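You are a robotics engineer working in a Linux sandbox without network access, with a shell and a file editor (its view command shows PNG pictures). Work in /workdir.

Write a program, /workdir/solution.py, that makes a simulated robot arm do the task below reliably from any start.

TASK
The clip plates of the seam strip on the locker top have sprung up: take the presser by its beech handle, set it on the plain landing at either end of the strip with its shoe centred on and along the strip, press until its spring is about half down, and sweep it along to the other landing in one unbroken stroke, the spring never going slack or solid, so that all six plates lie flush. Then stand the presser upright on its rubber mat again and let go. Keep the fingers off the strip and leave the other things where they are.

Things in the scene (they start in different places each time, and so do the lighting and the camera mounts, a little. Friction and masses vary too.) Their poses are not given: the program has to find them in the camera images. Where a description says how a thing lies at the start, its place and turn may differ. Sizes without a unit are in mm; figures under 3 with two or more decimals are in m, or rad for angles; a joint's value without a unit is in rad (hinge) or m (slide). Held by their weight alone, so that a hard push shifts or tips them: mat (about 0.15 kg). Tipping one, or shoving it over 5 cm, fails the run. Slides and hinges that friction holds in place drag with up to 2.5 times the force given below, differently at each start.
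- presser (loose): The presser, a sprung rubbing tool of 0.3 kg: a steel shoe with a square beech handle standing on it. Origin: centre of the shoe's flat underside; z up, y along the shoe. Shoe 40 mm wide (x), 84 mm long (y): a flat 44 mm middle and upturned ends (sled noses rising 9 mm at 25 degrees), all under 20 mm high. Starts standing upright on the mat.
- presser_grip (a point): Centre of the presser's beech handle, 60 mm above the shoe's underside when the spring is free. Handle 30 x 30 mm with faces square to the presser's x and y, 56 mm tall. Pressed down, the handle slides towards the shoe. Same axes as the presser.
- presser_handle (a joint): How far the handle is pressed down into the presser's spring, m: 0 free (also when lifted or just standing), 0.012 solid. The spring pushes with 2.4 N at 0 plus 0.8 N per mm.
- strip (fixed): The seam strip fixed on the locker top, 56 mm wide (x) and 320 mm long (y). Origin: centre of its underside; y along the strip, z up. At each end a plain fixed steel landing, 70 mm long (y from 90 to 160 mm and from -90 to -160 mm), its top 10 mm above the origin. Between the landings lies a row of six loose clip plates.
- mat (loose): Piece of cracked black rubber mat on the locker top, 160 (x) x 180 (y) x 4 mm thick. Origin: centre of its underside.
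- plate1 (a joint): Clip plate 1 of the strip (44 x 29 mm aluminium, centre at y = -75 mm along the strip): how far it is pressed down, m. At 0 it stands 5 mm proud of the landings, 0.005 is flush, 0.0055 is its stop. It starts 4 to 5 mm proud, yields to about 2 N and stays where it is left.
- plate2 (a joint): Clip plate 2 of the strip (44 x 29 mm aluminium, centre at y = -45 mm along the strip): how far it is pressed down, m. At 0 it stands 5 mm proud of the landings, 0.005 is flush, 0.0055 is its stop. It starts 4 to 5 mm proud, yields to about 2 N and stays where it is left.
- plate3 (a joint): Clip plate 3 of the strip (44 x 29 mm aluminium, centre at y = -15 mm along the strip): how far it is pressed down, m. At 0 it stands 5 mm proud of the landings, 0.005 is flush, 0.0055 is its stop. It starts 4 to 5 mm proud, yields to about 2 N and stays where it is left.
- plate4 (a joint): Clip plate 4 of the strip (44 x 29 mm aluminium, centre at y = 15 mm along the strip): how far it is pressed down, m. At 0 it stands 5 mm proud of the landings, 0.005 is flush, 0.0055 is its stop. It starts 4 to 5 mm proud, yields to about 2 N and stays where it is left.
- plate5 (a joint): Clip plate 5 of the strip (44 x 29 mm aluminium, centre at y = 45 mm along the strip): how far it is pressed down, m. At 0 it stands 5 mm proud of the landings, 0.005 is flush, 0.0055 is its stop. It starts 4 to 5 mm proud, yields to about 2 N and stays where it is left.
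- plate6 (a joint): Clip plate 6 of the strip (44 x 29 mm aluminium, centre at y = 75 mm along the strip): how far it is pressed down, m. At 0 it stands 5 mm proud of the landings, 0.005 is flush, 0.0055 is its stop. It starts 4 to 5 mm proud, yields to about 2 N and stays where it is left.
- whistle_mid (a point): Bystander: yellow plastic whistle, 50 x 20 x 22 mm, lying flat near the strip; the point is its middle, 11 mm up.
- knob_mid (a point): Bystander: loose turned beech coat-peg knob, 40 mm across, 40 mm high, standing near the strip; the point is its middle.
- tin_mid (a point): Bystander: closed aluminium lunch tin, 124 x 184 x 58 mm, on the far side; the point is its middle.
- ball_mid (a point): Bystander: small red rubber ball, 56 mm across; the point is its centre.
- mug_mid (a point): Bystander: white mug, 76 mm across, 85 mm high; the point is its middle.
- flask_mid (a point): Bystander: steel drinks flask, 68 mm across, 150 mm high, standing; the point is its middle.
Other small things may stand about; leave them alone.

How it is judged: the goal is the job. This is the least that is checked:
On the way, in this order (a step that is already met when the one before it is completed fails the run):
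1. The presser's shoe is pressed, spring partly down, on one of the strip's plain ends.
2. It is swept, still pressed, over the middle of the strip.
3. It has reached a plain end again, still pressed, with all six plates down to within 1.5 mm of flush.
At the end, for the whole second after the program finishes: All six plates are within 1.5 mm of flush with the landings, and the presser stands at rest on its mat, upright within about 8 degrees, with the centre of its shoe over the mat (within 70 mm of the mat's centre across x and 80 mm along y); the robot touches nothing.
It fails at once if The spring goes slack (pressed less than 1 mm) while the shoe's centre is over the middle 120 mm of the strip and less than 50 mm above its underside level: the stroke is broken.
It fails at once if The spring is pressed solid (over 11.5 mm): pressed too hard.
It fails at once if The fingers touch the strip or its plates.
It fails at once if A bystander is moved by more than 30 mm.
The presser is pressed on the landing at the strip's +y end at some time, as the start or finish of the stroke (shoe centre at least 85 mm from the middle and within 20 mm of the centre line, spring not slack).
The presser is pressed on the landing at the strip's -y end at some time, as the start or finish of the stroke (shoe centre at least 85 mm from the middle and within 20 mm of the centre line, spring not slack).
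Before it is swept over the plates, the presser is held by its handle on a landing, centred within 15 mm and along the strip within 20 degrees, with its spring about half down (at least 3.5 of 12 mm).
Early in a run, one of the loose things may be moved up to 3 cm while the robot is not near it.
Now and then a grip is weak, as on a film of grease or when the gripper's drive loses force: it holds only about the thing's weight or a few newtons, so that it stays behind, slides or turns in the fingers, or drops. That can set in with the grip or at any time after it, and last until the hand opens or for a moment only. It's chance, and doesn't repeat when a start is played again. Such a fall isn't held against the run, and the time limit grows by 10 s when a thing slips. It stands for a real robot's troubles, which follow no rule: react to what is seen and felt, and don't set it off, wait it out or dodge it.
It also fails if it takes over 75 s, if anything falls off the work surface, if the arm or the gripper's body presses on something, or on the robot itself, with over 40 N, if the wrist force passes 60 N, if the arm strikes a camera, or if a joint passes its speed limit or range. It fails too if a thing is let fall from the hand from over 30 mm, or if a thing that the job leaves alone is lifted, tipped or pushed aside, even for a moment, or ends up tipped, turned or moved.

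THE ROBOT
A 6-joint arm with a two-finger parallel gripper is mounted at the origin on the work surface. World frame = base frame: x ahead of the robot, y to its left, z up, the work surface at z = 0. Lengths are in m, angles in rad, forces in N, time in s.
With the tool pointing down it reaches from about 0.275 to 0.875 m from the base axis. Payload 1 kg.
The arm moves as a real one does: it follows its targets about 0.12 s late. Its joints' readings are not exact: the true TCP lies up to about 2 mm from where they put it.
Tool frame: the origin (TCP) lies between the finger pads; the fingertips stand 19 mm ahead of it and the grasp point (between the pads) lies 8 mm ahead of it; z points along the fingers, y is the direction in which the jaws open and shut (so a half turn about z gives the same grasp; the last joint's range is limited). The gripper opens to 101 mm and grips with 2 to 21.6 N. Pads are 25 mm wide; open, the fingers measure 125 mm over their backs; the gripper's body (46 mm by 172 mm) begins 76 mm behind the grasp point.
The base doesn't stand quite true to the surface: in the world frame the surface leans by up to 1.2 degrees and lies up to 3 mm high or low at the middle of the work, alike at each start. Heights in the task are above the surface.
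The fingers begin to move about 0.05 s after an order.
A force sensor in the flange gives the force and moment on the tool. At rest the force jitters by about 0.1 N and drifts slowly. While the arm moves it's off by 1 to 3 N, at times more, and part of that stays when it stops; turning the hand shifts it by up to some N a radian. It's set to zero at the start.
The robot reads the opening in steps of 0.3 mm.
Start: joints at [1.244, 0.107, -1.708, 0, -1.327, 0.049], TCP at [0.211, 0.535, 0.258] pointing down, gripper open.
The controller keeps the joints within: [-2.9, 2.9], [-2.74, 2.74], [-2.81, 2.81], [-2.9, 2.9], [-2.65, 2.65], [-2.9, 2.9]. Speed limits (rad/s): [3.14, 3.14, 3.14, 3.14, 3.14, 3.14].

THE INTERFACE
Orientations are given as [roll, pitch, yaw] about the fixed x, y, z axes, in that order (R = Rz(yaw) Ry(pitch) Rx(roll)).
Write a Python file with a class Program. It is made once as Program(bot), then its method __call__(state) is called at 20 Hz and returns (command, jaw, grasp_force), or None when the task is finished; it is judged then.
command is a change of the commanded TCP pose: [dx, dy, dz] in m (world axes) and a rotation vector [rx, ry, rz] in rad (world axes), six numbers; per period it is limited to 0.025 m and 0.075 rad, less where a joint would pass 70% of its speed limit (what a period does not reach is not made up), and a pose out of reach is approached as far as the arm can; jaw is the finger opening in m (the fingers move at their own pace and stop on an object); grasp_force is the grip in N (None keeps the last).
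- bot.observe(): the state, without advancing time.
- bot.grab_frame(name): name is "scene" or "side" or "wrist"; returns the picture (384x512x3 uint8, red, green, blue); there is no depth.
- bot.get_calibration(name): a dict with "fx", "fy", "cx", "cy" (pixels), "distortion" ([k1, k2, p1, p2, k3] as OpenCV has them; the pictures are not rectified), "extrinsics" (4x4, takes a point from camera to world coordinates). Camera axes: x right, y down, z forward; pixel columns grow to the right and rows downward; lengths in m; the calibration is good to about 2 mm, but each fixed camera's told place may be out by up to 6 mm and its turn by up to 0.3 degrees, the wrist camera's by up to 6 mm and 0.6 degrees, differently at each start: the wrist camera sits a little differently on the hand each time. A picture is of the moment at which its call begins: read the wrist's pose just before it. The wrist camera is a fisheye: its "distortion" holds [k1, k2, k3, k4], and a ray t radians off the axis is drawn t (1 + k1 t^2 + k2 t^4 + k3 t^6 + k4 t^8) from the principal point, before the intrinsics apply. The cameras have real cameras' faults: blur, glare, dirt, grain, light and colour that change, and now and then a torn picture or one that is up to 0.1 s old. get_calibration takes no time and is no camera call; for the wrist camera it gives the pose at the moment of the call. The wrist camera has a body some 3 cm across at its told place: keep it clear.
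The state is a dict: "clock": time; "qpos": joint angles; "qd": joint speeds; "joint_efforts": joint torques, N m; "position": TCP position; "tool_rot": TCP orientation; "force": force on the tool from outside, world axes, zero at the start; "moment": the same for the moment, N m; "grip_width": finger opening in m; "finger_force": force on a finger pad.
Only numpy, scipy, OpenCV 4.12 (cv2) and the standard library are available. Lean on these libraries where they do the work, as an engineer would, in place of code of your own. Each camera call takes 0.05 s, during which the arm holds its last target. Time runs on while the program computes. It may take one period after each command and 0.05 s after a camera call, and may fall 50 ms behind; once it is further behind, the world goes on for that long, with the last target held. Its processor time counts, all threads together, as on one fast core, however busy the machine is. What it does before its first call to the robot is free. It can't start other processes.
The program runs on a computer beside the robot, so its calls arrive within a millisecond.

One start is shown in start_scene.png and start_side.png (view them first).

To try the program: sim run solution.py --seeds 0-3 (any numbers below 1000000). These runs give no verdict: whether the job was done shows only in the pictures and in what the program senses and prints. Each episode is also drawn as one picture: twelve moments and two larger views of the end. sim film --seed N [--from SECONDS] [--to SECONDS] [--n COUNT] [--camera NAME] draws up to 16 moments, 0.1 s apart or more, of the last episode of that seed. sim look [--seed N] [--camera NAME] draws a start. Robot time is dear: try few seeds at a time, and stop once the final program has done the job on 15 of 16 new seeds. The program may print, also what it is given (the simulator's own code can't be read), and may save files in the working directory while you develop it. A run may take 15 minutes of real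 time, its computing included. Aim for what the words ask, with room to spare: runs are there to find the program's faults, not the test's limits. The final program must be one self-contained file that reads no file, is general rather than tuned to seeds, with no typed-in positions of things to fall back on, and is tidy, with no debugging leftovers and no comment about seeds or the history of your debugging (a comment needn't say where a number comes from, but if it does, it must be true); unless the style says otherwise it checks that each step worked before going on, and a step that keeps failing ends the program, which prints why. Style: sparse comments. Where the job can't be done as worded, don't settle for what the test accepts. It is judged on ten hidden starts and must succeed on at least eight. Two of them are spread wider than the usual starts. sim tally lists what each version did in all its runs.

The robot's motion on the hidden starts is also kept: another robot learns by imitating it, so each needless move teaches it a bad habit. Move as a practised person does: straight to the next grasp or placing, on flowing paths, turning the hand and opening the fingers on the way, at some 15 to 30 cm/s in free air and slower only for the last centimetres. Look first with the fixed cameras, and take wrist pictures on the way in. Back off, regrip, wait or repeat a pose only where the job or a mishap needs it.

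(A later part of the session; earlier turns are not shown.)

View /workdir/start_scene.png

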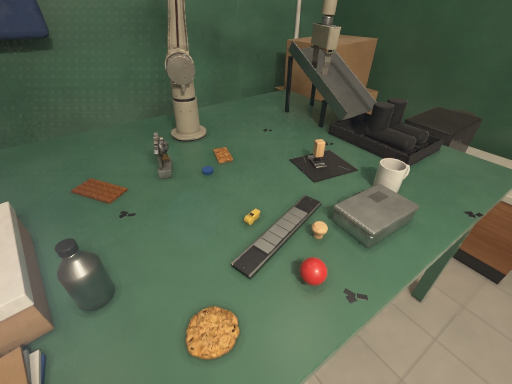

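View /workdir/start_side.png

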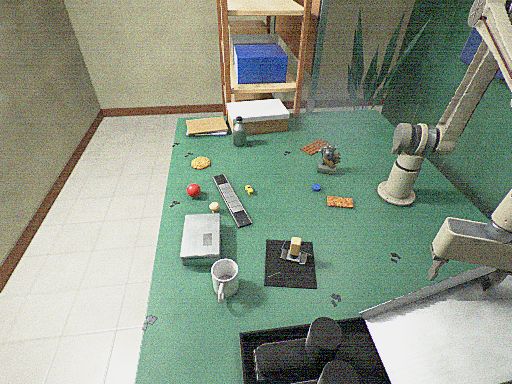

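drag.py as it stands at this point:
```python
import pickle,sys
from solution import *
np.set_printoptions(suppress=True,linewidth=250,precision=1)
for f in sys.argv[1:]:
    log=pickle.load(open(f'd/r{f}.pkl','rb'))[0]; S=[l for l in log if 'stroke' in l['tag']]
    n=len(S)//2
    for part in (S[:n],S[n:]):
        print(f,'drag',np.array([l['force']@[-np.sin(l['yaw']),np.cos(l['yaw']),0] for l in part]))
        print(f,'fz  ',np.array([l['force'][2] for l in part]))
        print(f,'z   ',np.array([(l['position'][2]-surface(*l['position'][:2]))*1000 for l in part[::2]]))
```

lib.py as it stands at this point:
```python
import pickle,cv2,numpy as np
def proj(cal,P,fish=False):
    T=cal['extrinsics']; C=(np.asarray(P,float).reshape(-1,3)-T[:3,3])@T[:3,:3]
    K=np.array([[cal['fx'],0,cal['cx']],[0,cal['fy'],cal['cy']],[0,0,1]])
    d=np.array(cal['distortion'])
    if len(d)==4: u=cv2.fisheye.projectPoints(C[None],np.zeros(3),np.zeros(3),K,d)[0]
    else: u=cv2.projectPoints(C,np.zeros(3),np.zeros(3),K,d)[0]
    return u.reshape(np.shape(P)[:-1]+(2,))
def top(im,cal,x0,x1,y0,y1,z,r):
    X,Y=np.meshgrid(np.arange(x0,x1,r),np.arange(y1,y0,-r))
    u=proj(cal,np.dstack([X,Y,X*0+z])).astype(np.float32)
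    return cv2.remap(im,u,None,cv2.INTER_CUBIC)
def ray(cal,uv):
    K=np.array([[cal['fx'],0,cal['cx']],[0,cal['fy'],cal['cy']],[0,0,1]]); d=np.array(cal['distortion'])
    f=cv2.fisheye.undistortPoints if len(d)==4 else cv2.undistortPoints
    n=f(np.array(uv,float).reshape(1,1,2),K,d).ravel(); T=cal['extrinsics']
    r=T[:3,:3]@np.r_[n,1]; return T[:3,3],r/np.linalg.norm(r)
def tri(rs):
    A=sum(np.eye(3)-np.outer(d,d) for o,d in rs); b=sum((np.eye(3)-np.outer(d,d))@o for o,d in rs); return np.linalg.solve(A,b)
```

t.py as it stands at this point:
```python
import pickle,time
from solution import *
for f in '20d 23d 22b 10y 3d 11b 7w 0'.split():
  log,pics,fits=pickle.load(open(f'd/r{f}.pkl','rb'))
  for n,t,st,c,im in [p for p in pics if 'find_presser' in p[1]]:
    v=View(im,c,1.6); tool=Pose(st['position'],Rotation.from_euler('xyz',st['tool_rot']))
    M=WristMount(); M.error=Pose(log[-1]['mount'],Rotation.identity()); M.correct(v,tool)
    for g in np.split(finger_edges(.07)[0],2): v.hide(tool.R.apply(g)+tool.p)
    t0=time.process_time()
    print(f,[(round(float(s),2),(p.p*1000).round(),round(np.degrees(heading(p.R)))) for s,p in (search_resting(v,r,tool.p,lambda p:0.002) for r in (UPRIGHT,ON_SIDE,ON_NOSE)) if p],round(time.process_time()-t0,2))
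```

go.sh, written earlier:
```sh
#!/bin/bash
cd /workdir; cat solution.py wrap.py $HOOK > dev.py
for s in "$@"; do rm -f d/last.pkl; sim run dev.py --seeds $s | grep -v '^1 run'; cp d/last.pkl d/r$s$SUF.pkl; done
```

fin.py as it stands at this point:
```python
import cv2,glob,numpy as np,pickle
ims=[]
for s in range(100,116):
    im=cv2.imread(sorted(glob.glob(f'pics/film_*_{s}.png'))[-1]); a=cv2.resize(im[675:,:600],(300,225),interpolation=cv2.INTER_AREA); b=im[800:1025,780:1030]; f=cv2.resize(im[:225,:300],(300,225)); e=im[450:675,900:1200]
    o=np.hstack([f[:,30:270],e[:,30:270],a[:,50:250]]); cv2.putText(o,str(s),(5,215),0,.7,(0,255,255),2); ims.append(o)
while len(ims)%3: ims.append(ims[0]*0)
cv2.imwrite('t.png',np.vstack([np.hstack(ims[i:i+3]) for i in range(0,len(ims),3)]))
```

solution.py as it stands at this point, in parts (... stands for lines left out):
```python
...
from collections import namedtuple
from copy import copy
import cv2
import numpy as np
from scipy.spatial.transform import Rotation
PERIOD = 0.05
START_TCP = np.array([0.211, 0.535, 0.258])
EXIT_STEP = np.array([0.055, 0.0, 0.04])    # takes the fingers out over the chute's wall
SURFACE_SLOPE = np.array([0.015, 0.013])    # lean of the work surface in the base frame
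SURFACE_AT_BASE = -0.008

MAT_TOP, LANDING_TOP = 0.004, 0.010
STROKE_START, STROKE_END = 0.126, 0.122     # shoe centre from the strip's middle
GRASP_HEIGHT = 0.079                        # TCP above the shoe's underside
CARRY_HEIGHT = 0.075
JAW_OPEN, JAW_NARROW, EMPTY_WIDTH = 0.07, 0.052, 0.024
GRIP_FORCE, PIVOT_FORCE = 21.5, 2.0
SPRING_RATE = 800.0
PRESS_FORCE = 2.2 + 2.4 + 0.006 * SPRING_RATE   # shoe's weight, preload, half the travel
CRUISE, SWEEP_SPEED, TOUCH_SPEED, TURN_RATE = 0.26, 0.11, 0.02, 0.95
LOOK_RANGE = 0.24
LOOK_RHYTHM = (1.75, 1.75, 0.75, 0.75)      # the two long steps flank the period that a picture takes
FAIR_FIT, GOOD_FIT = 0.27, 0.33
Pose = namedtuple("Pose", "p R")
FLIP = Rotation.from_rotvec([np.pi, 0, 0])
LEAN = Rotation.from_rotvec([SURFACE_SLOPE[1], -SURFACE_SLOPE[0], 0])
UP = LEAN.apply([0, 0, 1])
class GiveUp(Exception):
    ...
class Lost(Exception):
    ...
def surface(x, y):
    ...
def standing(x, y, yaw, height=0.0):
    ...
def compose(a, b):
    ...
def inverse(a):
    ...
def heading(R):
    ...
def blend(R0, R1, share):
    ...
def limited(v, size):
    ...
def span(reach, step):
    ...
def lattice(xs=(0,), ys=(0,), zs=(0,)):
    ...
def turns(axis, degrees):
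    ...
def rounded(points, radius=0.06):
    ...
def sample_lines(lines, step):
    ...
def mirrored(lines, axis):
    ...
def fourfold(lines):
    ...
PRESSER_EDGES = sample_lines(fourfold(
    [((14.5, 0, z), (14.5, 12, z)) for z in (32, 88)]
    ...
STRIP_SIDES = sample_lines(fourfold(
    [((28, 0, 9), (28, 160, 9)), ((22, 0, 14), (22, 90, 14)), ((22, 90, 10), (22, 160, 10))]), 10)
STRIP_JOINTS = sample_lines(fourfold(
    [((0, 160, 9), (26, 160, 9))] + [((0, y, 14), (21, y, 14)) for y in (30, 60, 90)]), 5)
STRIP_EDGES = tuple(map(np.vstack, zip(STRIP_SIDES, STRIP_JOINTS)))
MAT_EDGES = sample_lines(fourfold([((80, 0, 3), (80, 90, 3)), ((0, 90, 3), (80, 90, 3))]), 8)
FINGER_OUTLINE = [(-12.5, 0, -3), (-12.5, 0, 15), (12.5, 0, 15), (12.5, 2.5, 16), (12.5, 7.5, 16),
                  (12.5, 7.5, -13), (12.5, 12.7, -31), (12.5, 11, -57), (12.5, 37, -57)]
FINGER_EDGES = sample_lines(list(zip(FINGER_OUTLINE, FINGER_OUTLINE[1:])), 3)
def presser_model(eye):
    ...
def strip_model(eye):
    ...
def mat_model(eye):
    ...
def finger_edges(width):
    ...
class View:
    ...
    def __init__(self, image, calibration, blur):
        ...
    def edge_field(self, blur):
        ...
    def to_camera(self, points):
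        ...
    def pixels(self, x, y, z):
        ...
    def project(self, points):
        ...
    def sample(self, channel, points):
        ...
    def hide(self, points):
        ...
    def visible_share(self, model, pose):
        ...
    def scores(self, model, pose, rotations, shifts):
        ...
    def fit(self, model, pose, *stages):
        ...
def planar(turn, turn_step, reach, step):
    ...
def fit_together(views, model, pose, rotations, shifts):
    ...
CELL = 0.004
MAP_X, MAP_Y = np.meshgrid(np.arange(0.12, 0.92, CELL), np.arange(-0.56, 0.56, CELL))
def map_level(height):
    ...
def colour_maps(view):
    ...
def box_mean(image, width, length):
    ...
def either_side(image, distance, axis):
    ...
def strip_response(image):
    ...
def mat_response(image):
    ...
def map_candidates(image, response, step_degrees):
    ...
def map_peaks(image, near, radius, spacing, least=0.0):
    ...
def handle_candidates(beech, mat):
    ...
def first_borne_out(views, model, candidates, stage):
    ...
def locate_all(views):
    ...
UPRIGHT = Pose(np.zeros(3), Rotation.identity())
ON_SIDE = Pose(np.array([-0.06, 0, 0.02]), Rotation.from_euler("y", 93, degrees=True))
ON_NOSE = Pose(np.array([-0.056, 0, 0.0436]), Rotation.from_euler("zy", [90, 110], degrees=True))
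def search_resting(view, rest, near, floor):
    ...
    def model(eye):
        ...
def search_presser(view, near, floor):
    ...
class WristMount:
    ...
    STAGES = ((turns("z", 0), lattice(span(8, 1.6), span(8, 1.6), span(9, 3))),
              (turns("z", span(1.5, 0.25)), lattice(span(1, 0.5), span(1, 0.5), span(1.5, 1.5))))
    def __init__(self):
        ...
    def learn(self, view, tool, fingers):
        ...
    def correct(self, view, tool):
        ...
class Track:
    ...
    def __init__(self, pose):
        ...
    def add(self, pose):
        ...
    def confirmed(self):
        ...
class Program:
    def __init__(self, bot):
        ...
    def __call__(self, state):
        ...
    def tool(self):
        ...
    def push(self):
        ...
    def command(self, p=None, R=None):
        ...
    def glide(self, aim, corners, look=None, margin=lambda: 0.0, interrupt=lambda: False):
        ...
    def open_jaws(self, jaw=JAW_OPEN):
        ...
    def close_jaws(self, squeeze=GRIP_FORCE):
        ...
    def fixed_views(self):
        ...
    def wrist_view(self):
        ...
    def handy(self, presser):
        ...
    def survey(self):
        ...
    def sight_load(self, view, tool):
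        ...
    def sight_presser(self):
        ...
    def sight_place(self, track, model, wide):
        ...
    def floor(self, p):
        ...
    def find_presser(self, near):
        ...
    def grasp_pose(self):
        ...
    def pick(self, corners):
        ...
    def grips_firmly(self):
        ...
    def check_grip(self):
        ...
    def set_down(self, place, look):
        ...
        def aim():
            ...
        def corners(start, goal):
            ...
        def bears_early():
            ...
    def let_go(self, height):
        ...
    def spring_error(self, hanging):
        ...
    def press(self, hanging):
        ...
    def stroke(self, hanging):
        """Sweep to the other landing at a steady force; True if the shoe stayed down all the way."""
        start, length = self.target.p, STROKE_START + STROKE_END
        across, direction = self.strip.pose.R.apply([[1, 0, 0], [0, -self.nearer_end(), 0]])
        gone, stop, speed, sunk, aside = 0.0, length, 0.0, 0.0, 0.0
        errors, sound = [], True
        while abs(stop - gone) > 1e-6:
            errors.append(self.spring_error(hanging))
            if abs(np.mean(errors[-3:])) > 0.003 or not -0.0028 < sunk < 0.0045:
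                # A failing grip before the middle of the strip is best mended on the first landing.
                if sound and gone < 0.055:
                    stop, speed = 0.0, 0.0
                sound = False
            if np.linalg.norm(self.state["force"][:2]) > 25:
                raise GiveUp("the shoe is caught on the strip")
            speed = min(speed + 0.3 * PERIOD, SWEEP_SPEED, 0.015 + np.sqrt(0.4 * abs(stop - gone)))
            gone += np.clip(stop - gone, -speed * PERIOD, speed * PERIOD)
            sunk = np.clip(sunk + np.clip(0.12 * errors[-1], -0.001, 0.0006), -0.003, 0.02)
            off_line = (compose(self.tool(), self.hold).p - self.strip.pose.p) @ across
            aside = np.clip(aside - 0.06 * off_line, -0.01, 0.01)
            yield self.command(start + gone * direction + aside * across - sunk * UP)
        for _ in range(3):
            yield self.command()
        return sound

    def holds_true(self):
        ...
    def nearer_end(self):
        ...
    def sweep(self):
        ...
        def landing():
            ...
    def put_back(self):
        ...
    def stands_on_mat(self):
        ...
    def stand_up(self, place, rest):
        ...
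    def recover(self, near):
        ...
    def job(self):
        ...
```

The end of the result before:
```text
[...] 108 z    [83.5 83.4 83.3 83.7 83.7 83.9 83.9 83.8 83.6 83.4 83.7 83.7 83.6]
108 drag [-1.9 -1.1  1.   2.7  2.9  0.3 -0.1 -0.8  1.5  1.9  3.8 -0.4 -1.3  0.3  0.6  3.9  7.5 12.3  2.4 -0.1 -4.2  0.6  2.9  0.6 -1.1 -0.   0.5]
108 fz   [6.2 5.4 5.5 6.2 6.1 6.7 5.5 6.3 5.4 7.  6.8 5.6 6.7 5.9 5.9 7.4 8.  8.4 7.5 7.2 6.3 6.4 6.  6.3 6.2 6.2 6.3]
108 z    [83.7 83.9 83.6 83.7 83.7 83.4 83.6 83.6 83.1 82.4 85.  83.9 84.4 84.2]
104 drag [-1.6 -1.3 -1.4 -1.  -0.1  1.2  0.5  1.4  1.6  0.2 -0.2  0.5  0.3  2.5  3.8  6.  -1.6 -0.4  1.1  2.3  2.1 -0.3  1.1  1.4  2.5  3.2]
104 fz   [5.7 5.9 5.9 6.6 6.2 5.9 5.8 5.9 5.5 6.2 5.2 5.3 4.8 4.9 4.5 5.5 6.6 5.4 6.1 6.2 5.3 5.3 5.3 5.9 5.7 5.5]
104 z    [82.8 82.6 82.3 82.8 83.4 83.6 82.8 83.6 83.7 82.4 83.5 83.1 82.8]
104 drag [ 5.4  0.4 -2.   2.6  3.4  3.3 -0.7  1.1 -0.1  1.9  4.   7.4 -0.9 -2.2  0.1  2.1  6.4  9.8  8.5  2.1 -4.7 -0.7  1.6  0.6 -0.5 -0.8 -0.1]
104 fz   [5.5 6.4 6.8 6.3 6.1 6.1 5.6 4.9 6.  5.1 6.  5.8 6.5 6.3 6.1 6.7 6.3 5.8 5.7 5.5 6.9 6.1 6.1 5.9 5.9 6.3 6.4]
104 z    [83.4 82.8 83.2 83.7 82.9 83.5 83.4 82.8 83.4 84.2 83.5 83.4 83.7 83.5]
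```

```bash
cd /workdir; python3 - <<'E'
s=open('solution.py').read()
def rep(a,b):
    global s
    assert s.count(a)==1,a
    s=s.replace(a,b)
rep('''        start, length = self.target.p, STROKE_START + STROKE_END
''','''        start, length = self.target, STROKE_START + STROKE_END
''')
rep('''            yield self.command(start + gone * direction + aside * across - sunk * UP)''','''            pitch = Rotation.from_rotvec(np.cross(direction, UP) * NOSE_UP * min(gone / 0.04, 1))
            yield self.command(start.p + gone * direction + aside * across - sunk * UP, pitch * start.R)''')
rep("if abs(np.mean(errors[-3:])) > 0.003 or","if np.mean(errors[-3:]) > 0.003 or")
rep("GRASP_HEIGHT = 0.079 ","NOSE_UP = 0.035                             # lets the shoe ride up onto the far landing\nGRASP_HEIGHT = 0.079 ")
open('solution.py','w').write(s)
E
SUF=n ./go.sh 114 108 | grep -v drawn; HOOK=h_twice.py SUF=t ./go.sh 104 | grep -v drawn; python3 drag.py 114n 108n 104t; python3 chk.py 114n 108n
```

```text
seed 114: ran (15.39 s, 0.29 s of it while the program computed)
  peaks (forces smoothed over 0.04 s; joint_speed as a share of its limit): {'wrist_N': 9.4, 'joint_speed': 0.21}
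seed 108: ran (14.86 s, 0.31 s of it while the program computed)
  peaks (forces smoothed over 0.04 s; joint_speed as a share of its limit): {'wrist_N': 8.15, 'joint_speed': 0.18}
seed 104: ran (16.74 s, 0.29 s of it while the program computed)
  peaks (forces smoothed over 0.04 s; joint_speed as a share of its limit): {'wrist_N': 9.11, 'joint_speed': 0.3}
114n drag [-0.8 -0.8 -1.   0.   1.3  1.8  1.7  1.1  2.9  1.1 -0.8  0.4  1.6  3.4  4.4  1.2  0.1  2.6  2.9  6.9  0.2  0.3 -0.1  3.6  4.6  2.7]
114n fz   [6.1 6.3 6.6 6.5 6.5 6.5 6.6 6.  6.4 6.6 6.7 6.9 7.1 7.1 7.5 6.1 6.4 6.6 6.5 6.  6.4 6.6 7.2 7.  6.8 7. ]
114n z    [83.8 83.7 83.5 83.3 83.3 83.3 83.3 82.8 83.6 83.1 83.  83.5 82.6]
114n drag [-0.3 -0.8  0.9  2.2  5.5 -0.2  0.2  0.7  2.8  3.4  2.4  0.9 -0.5  1.1  0.8 -0.2  0.3  2.   1.5  1.1  0.6  1.2  0.5  0.1 -0.4  0.4 -0.4]
114n fz   [5.8 6.9 6.  6.7 7.6 6.6 6.4 6.1 5.8 6.9 6.3 7.2 6.5 6.3 6.8 7.2 6.8 7.4 6.7 7.2 7.4 7.7 6.9 6.8 7.  6.8 6.7]
114n z    [83.1 83.6 82.7 83.5 83.2 82.6 83.3 82.9 83.1 82.8 83.1 83.3 84.1 84. ]
108n drag [-0.6 -0.7 -0.8  0.2  0.7  0.5  2.9  3.8  4.   5.7  1.5 -0.7  0.8  3.5  1.6 -0.3 -0.7 -0.1  2.   2.5 -0.4 -0.5 -0.8  1.9  2.6  4.2]
108n fz   [6.2 6.2 6.4 6.5 6.3 6.3 5.9 5.6 6.8 6.1 6.3 6.2 7.  6.5 7.1 7.5 6.8 6.1 6.1 6.9 6.6 5.9 6.1 6.  6.2 5.8]
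108n z    [83.8 83.7 83.6 83.9 84.  84.  83.9 84.1 84.2 83.8 84.1 84.3 84. ]
108n drag [-0.2  0.2  1.2  2.5  1.2 -0.4 -1.3 -0.5  0.9  1.7  1.1  0.3  0.4  0.8  0.2  0.   0.2 -0.2  0.6  0.3  0.3  0.9  0.9  0.7  0.2 -0.  -0.6]
108n fz   [5.2 5.1 5.9 6.  7.1 5.6 6.5 5.  6.8 6.6 5.7 6.5 5.7 5.8 6.5 6.3 5.9 6.9 6.7 6.5 6.3 6.  6.4 6.4 6.3 6.3 6.3]
108n z    [84.1 84.2 83.8 84.1 84.1 83.7 84.2 84.  84.1 84.  84.2 84.3 84.4 84.5]
104t drag [-1.6 -1.3 -1.4 -1.  -0.   1.1  0.6  1.4  1.6  6.  -0.2  0.1 -0.1  3.1  3.9  9.  -0.9 -1.1  1.4  2.3  6.  -0.7 -0.   1.8  2.7  3.6  0.8  1.1 -2.2  3.4  3.6  6.5 -1.8  1.5  0.1  2.1  4.2  2.2  0.7 -2.6 -0.   1.4  0.6  0.   0.2  1.1  0.6 -0.1 -0.1
  0.4 -0.4  0.1  0.2]
104t fz   [5.7 6.  5.8 6.6 6.2 5.9 5.8 5.9 5.4 4.2 5.4 5.6 5.1 5.3 4.8 4.8 6.9 5.8 6.1 6.4 4.8 5.7 5.7 5.9 5.9 5.6 6.3 6.4 6.9 6.2 6.1 5.7 6.  4.9 5.9 5.1 6.  6.6 6.4 6.5 6.3 6.7 6.1 5.2 6.1 5.7 6.6 6.2 6.1 5.9 6.  6.5 6.6]
104t z    [82.8 82.6 82.3 82.8 83.3 83.3 82.6 83.2 83.6 82.2 83.1 82.9 82.7 83.3 82.7 83.2 83.6 83.  83.4 83.3 82.9 83.4 83.4 83.6 83.5 83.6 83.7]
104t drag [-0.7 -0.6 -0.5 -0.7 -1.8 -3.3 -4.7 -3.7 -3.8 -2.9 -3.7 -3.9 -4.4 -3.9 -5.  -4.1 -3.2 -2.8 -3.2 -3.5 -3.7 -3.1 -3.1 -3.2 -3.5 -2.9 -3.2 -3.2 -4.6 -3.6 -3.6 -3.4 -3.2 -3.9 -3.2 -4.  -3.9 -3.6 -3.8 -4.6 -4.1 -2.5 -2.8 -4.6 -3.1 -3.1 -3.6 -3.1 -3.2
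 -2.4 -2.7 -3.  -2.4]
104t fz   [6.1 6.  5.9 6.1 6.4 6.3 6.1 5.4 6.2 6.  5.7 5.5 5.6 5.6 6.  5.8 6.4 5.1 6.2 6.6 5.7 5.3 4.9 5.6 5.2 4.8 5.3 5.4 5.8 5.5 4.7 5.1 6.1 5.5 5.8 5.7 5.4 5.2 5.8 6.6 6.  5.1 5.6 5.9 5.5 5.7 6.9 6.5 6.3 6.6 6.1 5.8 5.4]
104t z    [83.6 83.7 83.7 83.8 83.7 83.8 83.6 83.5 83.4 83.4 83.5 83.4 83.3 83.3 83.1 83.  83.  82.7 82.7 82.6 82.3 82.3 82.4 82.3 82.2 82.3 82.3]
114n chute 18 start [  3.2 125.3] end [   1.1 -121. ] wrist-fixed yaw 0.8 pos [ 5.6 -8.5] n 5 spring 6.0..7.6 return h 72 presser moved [ 7.6 -9.4] dyaw 0 hold None final 0.58 strip [ 526.5 -184.6] 10
108n chute 18 start [  3.2 127.8] end [   1.1 -119.1] wrist-fixed yaw 0.5 pos [  1.6 -10.9] n 5 spring 5.4..6.3 return h 72 presser moved [-0.4 -6.4] dyaw 2 hold None final 0.61 strip [ 557.6 -192.2] -7
```

```bash
cd /workdir; ./go.sh $(seq 200 211) | grep -v drawn; python3 chk.py $(seq 200 211) | cut -c1-175; sim run solution.py --seeds 212-215 | grep -v drawn; sed -i 's/range(100,116)/range(200,216)/' fin.py; python3 fin.py
```

View /workdir/t.png

```text
seed 200: ran (15.52 s, 0.42 s of it while the program computed)
  peaks (forces smoothed over 0.04 s; joint_speed as a share of its limit): {'wrist_N': 7.29, 'joint_speed': 0.39}
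seed 201: ran (15.6 s, 0.3 s of it while the program computed)
  peaks (forces smoothed over 0.04 s; joint_speed as a share of its limit): {'wrist_N': 9.84, 'joint_speed': 0.34}
seed 202: ran (15.07 s, 0.52 s of it while the program computed)
  peaks (forces smoothed over 0.04 s; joint_speed as a share of its limit): {'wrist_N': 8.44, 'joint_speed': 0.26}
seed 203: ran (16.16 s, 0.31 s of it while the program computed)
  peaks (forces smoothed over 0.04 s; joint_speed as a share of its limit): {'wrist_N': 8.97, 'joint_speed': 0.18}
seed 204: ran (15.97 s, 0.28 s of it while the program computed)
  peaks (forces smoothed over 0.04 s; joint_speed as a share of its limit): {'wrist_N': 8.64, 'joint_speed': 0.4}
seed 205: ran (15.35 s, 0.25 s of it while the program computed)
  peaks (forces smoothed over 0.04 s; joint_speed as a share of its limit): {'wrist_N': 8.39, 'joint_speed': 0.22}
seed 206: ran (15.36 s, 0.36 s of it while the program computed)
  peaks (forces smoothed over 0.04 s; joint_speed as a share of its limit): {'wrist_N': 9.7, 'joint_speed': 0.34}
seed 207: ran (15.47 s, 0.37 s of it while the program computed)
  peaks (forces smoothed over 0.04 s; joint_speed as a share of its limit): {'wrist_N': 8.79, 'joint_speed': 0.36}
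seed 208: ran (14.09 s, 0.29 s of it while the program computed)
  peaks (forces smoothed over 0.04 s; joint_speed as a share of its limit): {'wrist_N': 8.25, 'joint_speed': 0.35}
seed 209: ran (15.51 s, 0.31 s of it while the program computed)
  peaks (forces smoothed over 0.04 s; joint_speed as a share of its limit): {'wrist_N': 8.76, 'joint_speed': 0.23}
seed 210: ran (14.45 s, 0.3 s of it while the program computed)
  peaks (forces smoothed over 0.04 s; joint_speed as a share of its limit): {'wrist_N': 8.98, 'joint_speed': 0.29}
seed 211: ran (14.28 s, 0.28 s of it while the program computed)
  peaks (forces smoothed over 0.04 s; joint_speed as a share of its limit): {'wrist_N': 8.14, 'joint_speed': 0.29}
200 chute 17 start [  3.3 127.5] end [  -0.3 -119. ] wrist-fixed yaw 0.7 pos [ 4.  -7.6] n 7 spring 4.7..6.2 return h 70 presser moved [ 1.4 -7.7] dyaw 2 hold None final 0.56 
201 chute 20 start [  3.7 125.6] end [   2.6 -121.3] wrist-fixed yaw 0.8 pos [-0.7 -7.9] n 4 spring 5.6..7.4 return h 73 presser moved [ 0.2 -8.3] dyaw -1 hold None final 0.63
202 chute 19 start [  3.  126.1] end [   2.  -122.8] wrist-fixed yaw 0.8 pos [-1.3 -8.3] n 4 spring 5.7..7.2 return h 72 presser moved [-2.1 -1.7] dyaw 2 hold None final 0.52 
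203 chute 18 start [  3.5 126.1] end [   0.2 -120.6] wrist-fixed yaw 0.5 pos [ 2.  -0.1] n 4 spring 5.9..7.0 return h 73 presser moved [ 0.2 -0.5] dyaw 1 hold None final 0.62 
204 chute 16 start [  2.7 128.2] end [  -0.3 -118.5] wrist-fixed yaw 0.0 pos [-0.1 -5.8] n 7 spring 5.7..6.7 return h 73 presser moved [ 1.8 -3.6] dyaw 0 hold None final 0.61 
205 chute 20 start [  4.4 126.5] end [   0.8 -120.4] wrist-fixed yaw 0.5 pos [  3.7 -10.3] n 4 spring 5.3..6.6 return h 73 presser moved [ 4.1 -9.6] dyaw 1 hold None final 0.5
206 chute 18 start [  2.6 126.8] end [  -1.1 -119.9] wrist-fixed yaw 1.2 pos [ 3.  -1.7] n 6 spring 5.7..7.4 return h 72 presser moved [ 1.2 -1.5] dyaw -1 hold None final 0.60
207 chute 17 start [  3.1 127.4] end [  -0.3 -119. ] wrist-fixed yaw 0.5 pos [ 2.2 -5.3] n 6 spring 5.5..6.6 return h 72 presser moved [ 1.  -7.7] dyaw 0 hold None final 0.56 
208 chute 20 start [  4.2 126.3] end [   0.7 -120.2] wrist-fixed yaw 0.5 pos [-0.8 -2.7] n 4 spring 5.3..6.3 return h 71 presser moved [-1.5 -5.1] dyaw -1 hold None final 0.55
209 chute 19 start [  5.  127.8] end [   0.7 -118.9] wrist-fixed yaw 0.5 pos [3.5 1.2] n 4 spring 5.6..6.6 return h 73 presser moved [ 8.5 -6.5] dyaw 2 hold None final 0.58 st
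210 chute 20 start [  5.3 125.7] end [   1.4 -121. ] wrist-fixed yaw -0.0 pos [3.2 1.5] n 4 spring 5.8..6.7 return h 73 presser moved [ 4.5 -1.8] dyaw 0 hold None final 0.59 s
211 chute 18 start [  3.5 128.2] end [  -0.6 -118.8] wrist-fixed yaw 0.8 pos [ 6.2 -0.2] n 5 spring 5.6..6.5 return h 71 presser moved [3.7 0.5] dyaw 3 hold None final 0.63 st
seed 212: ran (15.55 s, 0.3 s of it while the program computed)
  peaks (forces smoothed over 0.04 s; joint_speed as a share of its limit): {'wrist_N': 9.53, 'joint_speed': 0.38}
seed 213: ran (14.95 s, 0.3 s of it while the program computed)
  peaks (forces smoothed over 0.04 s; joint_speed as a share of its limit): {'wrist_N': 9.19, 'joint_speed': 0.49}
seed 214: ran (15.33 s, 0.33 s of it while the program computed)
  peaks (forces smoothed over 0.04 s; joint_speed as a share of its limit): {'wrist_N': 9.14, 'joint_speed': 0.5}
seed 215: ran (15.13 s, 0.33 s of it while the program computed)
  peaks (forces smoothed over 0.04 s; joint_speed as a share of its limit): {'wrist_N': 9.05, 'joint_speed': 0.4}
4 run
```

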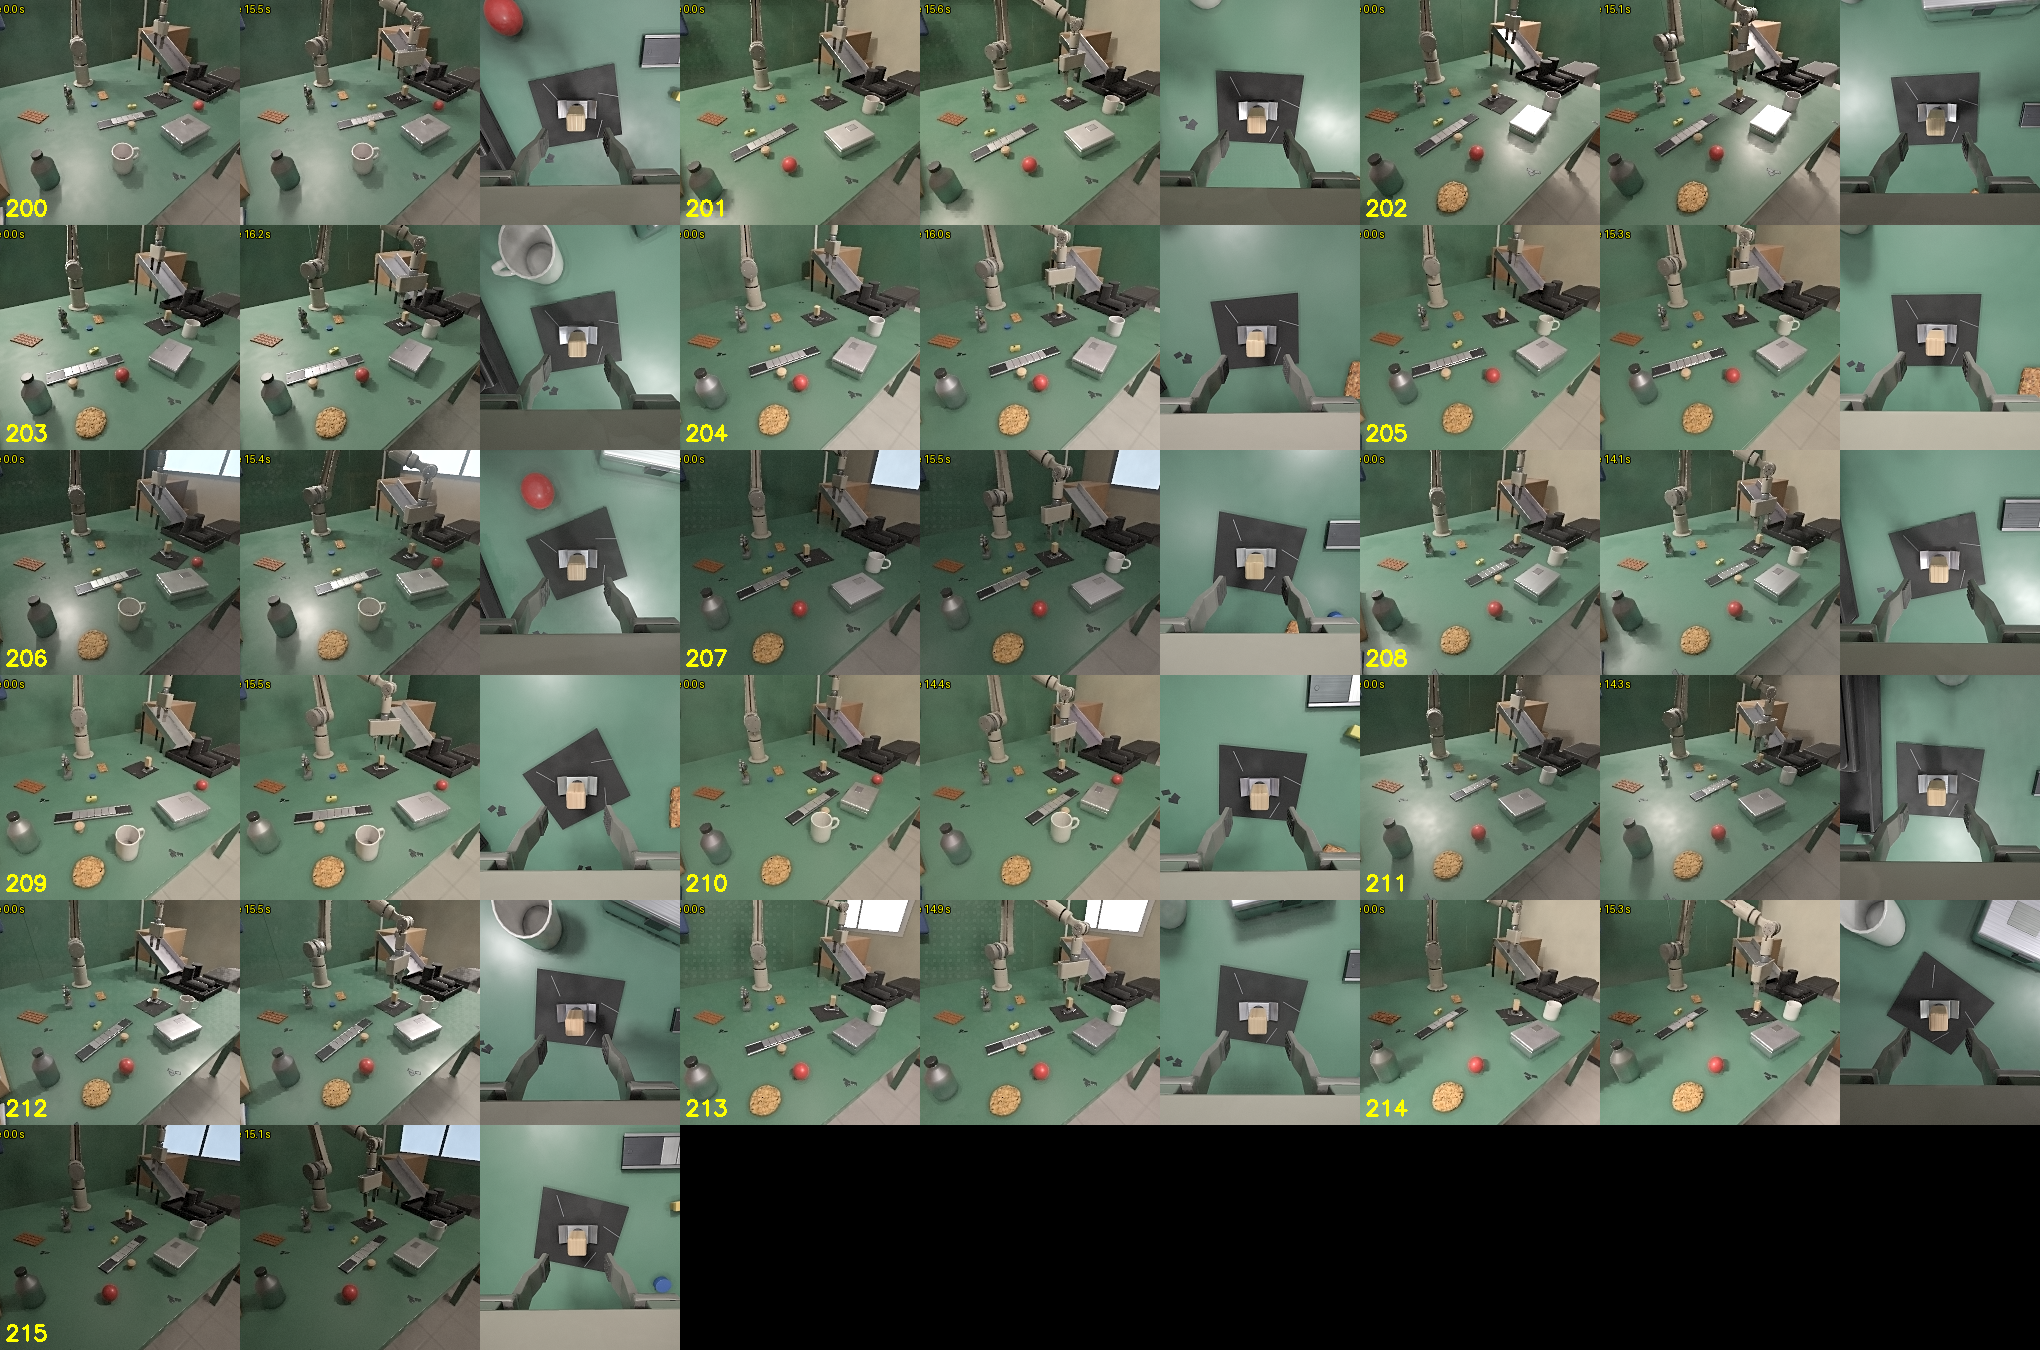

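```bash
cd /workdir; sim film --seed 205 --from 8.8 --to 10.3 --n 4 --camera side; cat > t.py <<'E'
import pickle
from lib import *
from solution import *
for f in (203,205):
    log,pics,fits=pickle.load(open(f'd/r{f}.pkl','rb')); l=[l for l in log if 'stroke' in l['tag']][-1]
    R=Rotation.from_euler('xyz',l['tool_rot']); print(f,l['clock'],'body end',(R.apply([[0,.086,-.068]])+l['position']).round(3))
    ims=[top(p[4],p[3],.4,.85,-.6,-.2,surface(.6,-.4)+.15,.001)[:,:,::-1].copy() for p in pics[:2]]
    c=R.apply(lattice([-23,23],[-86,86],[-68]))+l['position']
    for im in ims: cv2.polylines(im,[cv2.convexHull(np.int32(np.c_[c[:,0]-.4,-.2-c[:,1]]*1000))],True,(0,0,255),2)
    cv2.imwrite(f'f{f}.png',np.hstack(ims))
cv2.imwrite('t.png',np.vstack([cv2.imread(f'f{f}.png') for f in (203,205)]))
E
python3 t.py; grep -n '#\|open(\|print' solution.py; awk 'length>120' solution.py; wc -l solution.py; sim tally | tail -8
```

View /workdir/t.png

```text
picture: /workdir/pics/part_2_205.png
203 9.7583 body end [[ 0.556 -0.428  0.15 ]]
205 9.35 body end [[ 0.533 -0.415  0.15 ]]
11:EXIT_STEP = np.array([0.055, 0.0, 0.04])    # takes the fingers out over the chute's wall
12:SURFACE_SLOPE = np.array([0.015, 0.013])    # lean of the work surface in the base frame
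16:STROKE_START, STROKE_END = 0.126, 0.122     # shoe centre from the strip's middle
17:NOSE_UP = 0.035                             # lets the shoe ride up onto the far landing
18:GRASP_HEIGHT = 0.079                        # TCP above the shoe's underside
23:PRESS_FORCE = 2.2 + 2.4 + 0.006 * SPRING_RATE   # shoe's weight, preload, half the travel
26:LOOK_RHYTHM = (1.75, 1.75, 0.75, 0.75)      # the two long steps flank the period that a picture takes
99:# Edge models: lines in mm, sampled into points (m) and their directions.
249:# Coarse search on a map of the surface, from the fixed cameras.
349:# Close search for a presser that got away. The ways it can rest are given about the spot
350:# under its handle's middle, a fallen one with the handle towards +x.
435:        self.hold = None        # the held presser's pose in the tool frame
443:            print("Stopped:", reason)
446:    # Moving
517:    # Looking
608:    # The job
620:            print("The grip is weak: taking hold again.")
694:                # A failing grip before the middle of the strip is best mended on the first landing.
733:            print("The handle slipped in the fingers: taking a new grip on the landing.")
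754:        print("The presser has fallen over: standing it up.")
767:        # Friction at the pads leaves it hanging aslant; leaning the hand makes up the rest.
797:                print(f"Looking again: {reason}.")
802 solution.py
version 17, dev.py: 1 runs, on seeds 10; peak wrist force 13 N, highest fall 0 mm, largest shift of a thing to be left alone 0 mm
version 18, dev.py: 1 runs, on seeds 25; peak wrist force 10 N, highest fall 0 mm, largest shift of a thing to be left alone 0 mm
version 19, dev.py: 1 runs, on seeds 20; peak wrist force 14 N, highest fall 47 mm, largest shift of a thing to be left alone 0 mm
version 20, dev.py: 1 runs, on seeds 20; peak wrist force 14 N, highest fall 47 mm, largest shift of a thing to be left alone 0 mm
version 21, dev.py: 16 runs, on seeds 100-115; peak wrist force 16 N, highest fall 0 mm, largest shift of a thing to be left alone 0 mm
version 22, dev.py: 14 runs, on seeds 108,114,200-211; peak wrist force 10 N, highest fall 0 mm, largest shift of a thing to be left alone 0 mm
version 23, dev.py: 1 runs, on seeds 104; peak wrist force 9 N, highest fall 0 mm, largest shift of a thing to be left alone 0 mm
version 24, solution.py as it stands: 4 runs, on seeds 212-215; peak wrist force 10 N, highest fall 0 mm, largest shift of a thing to be left alone 0 mm
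```

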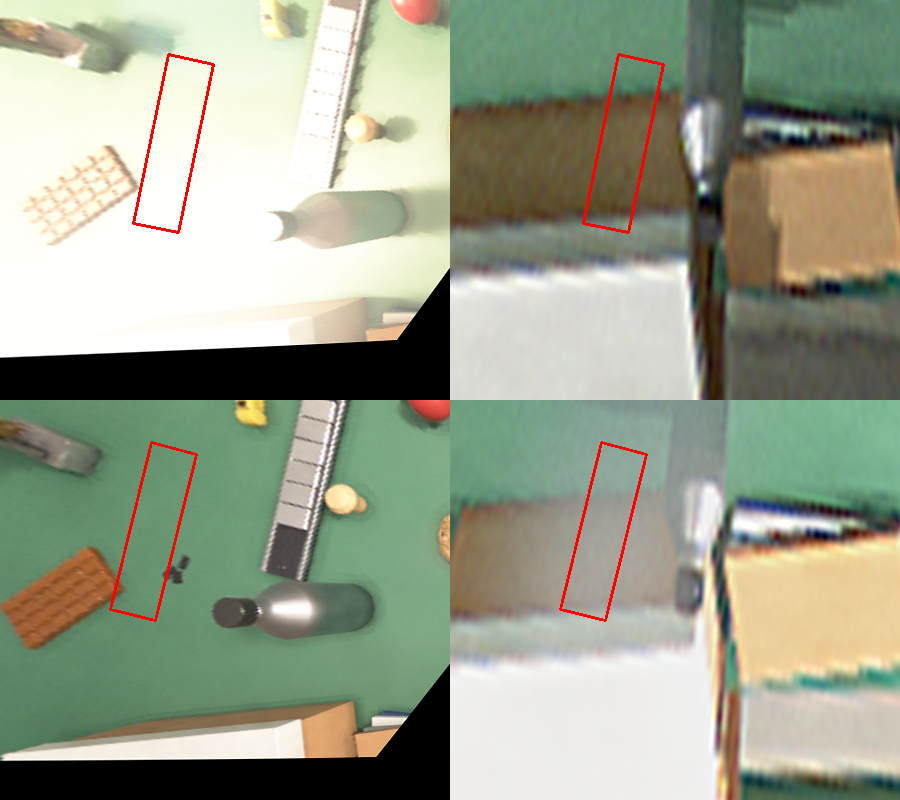

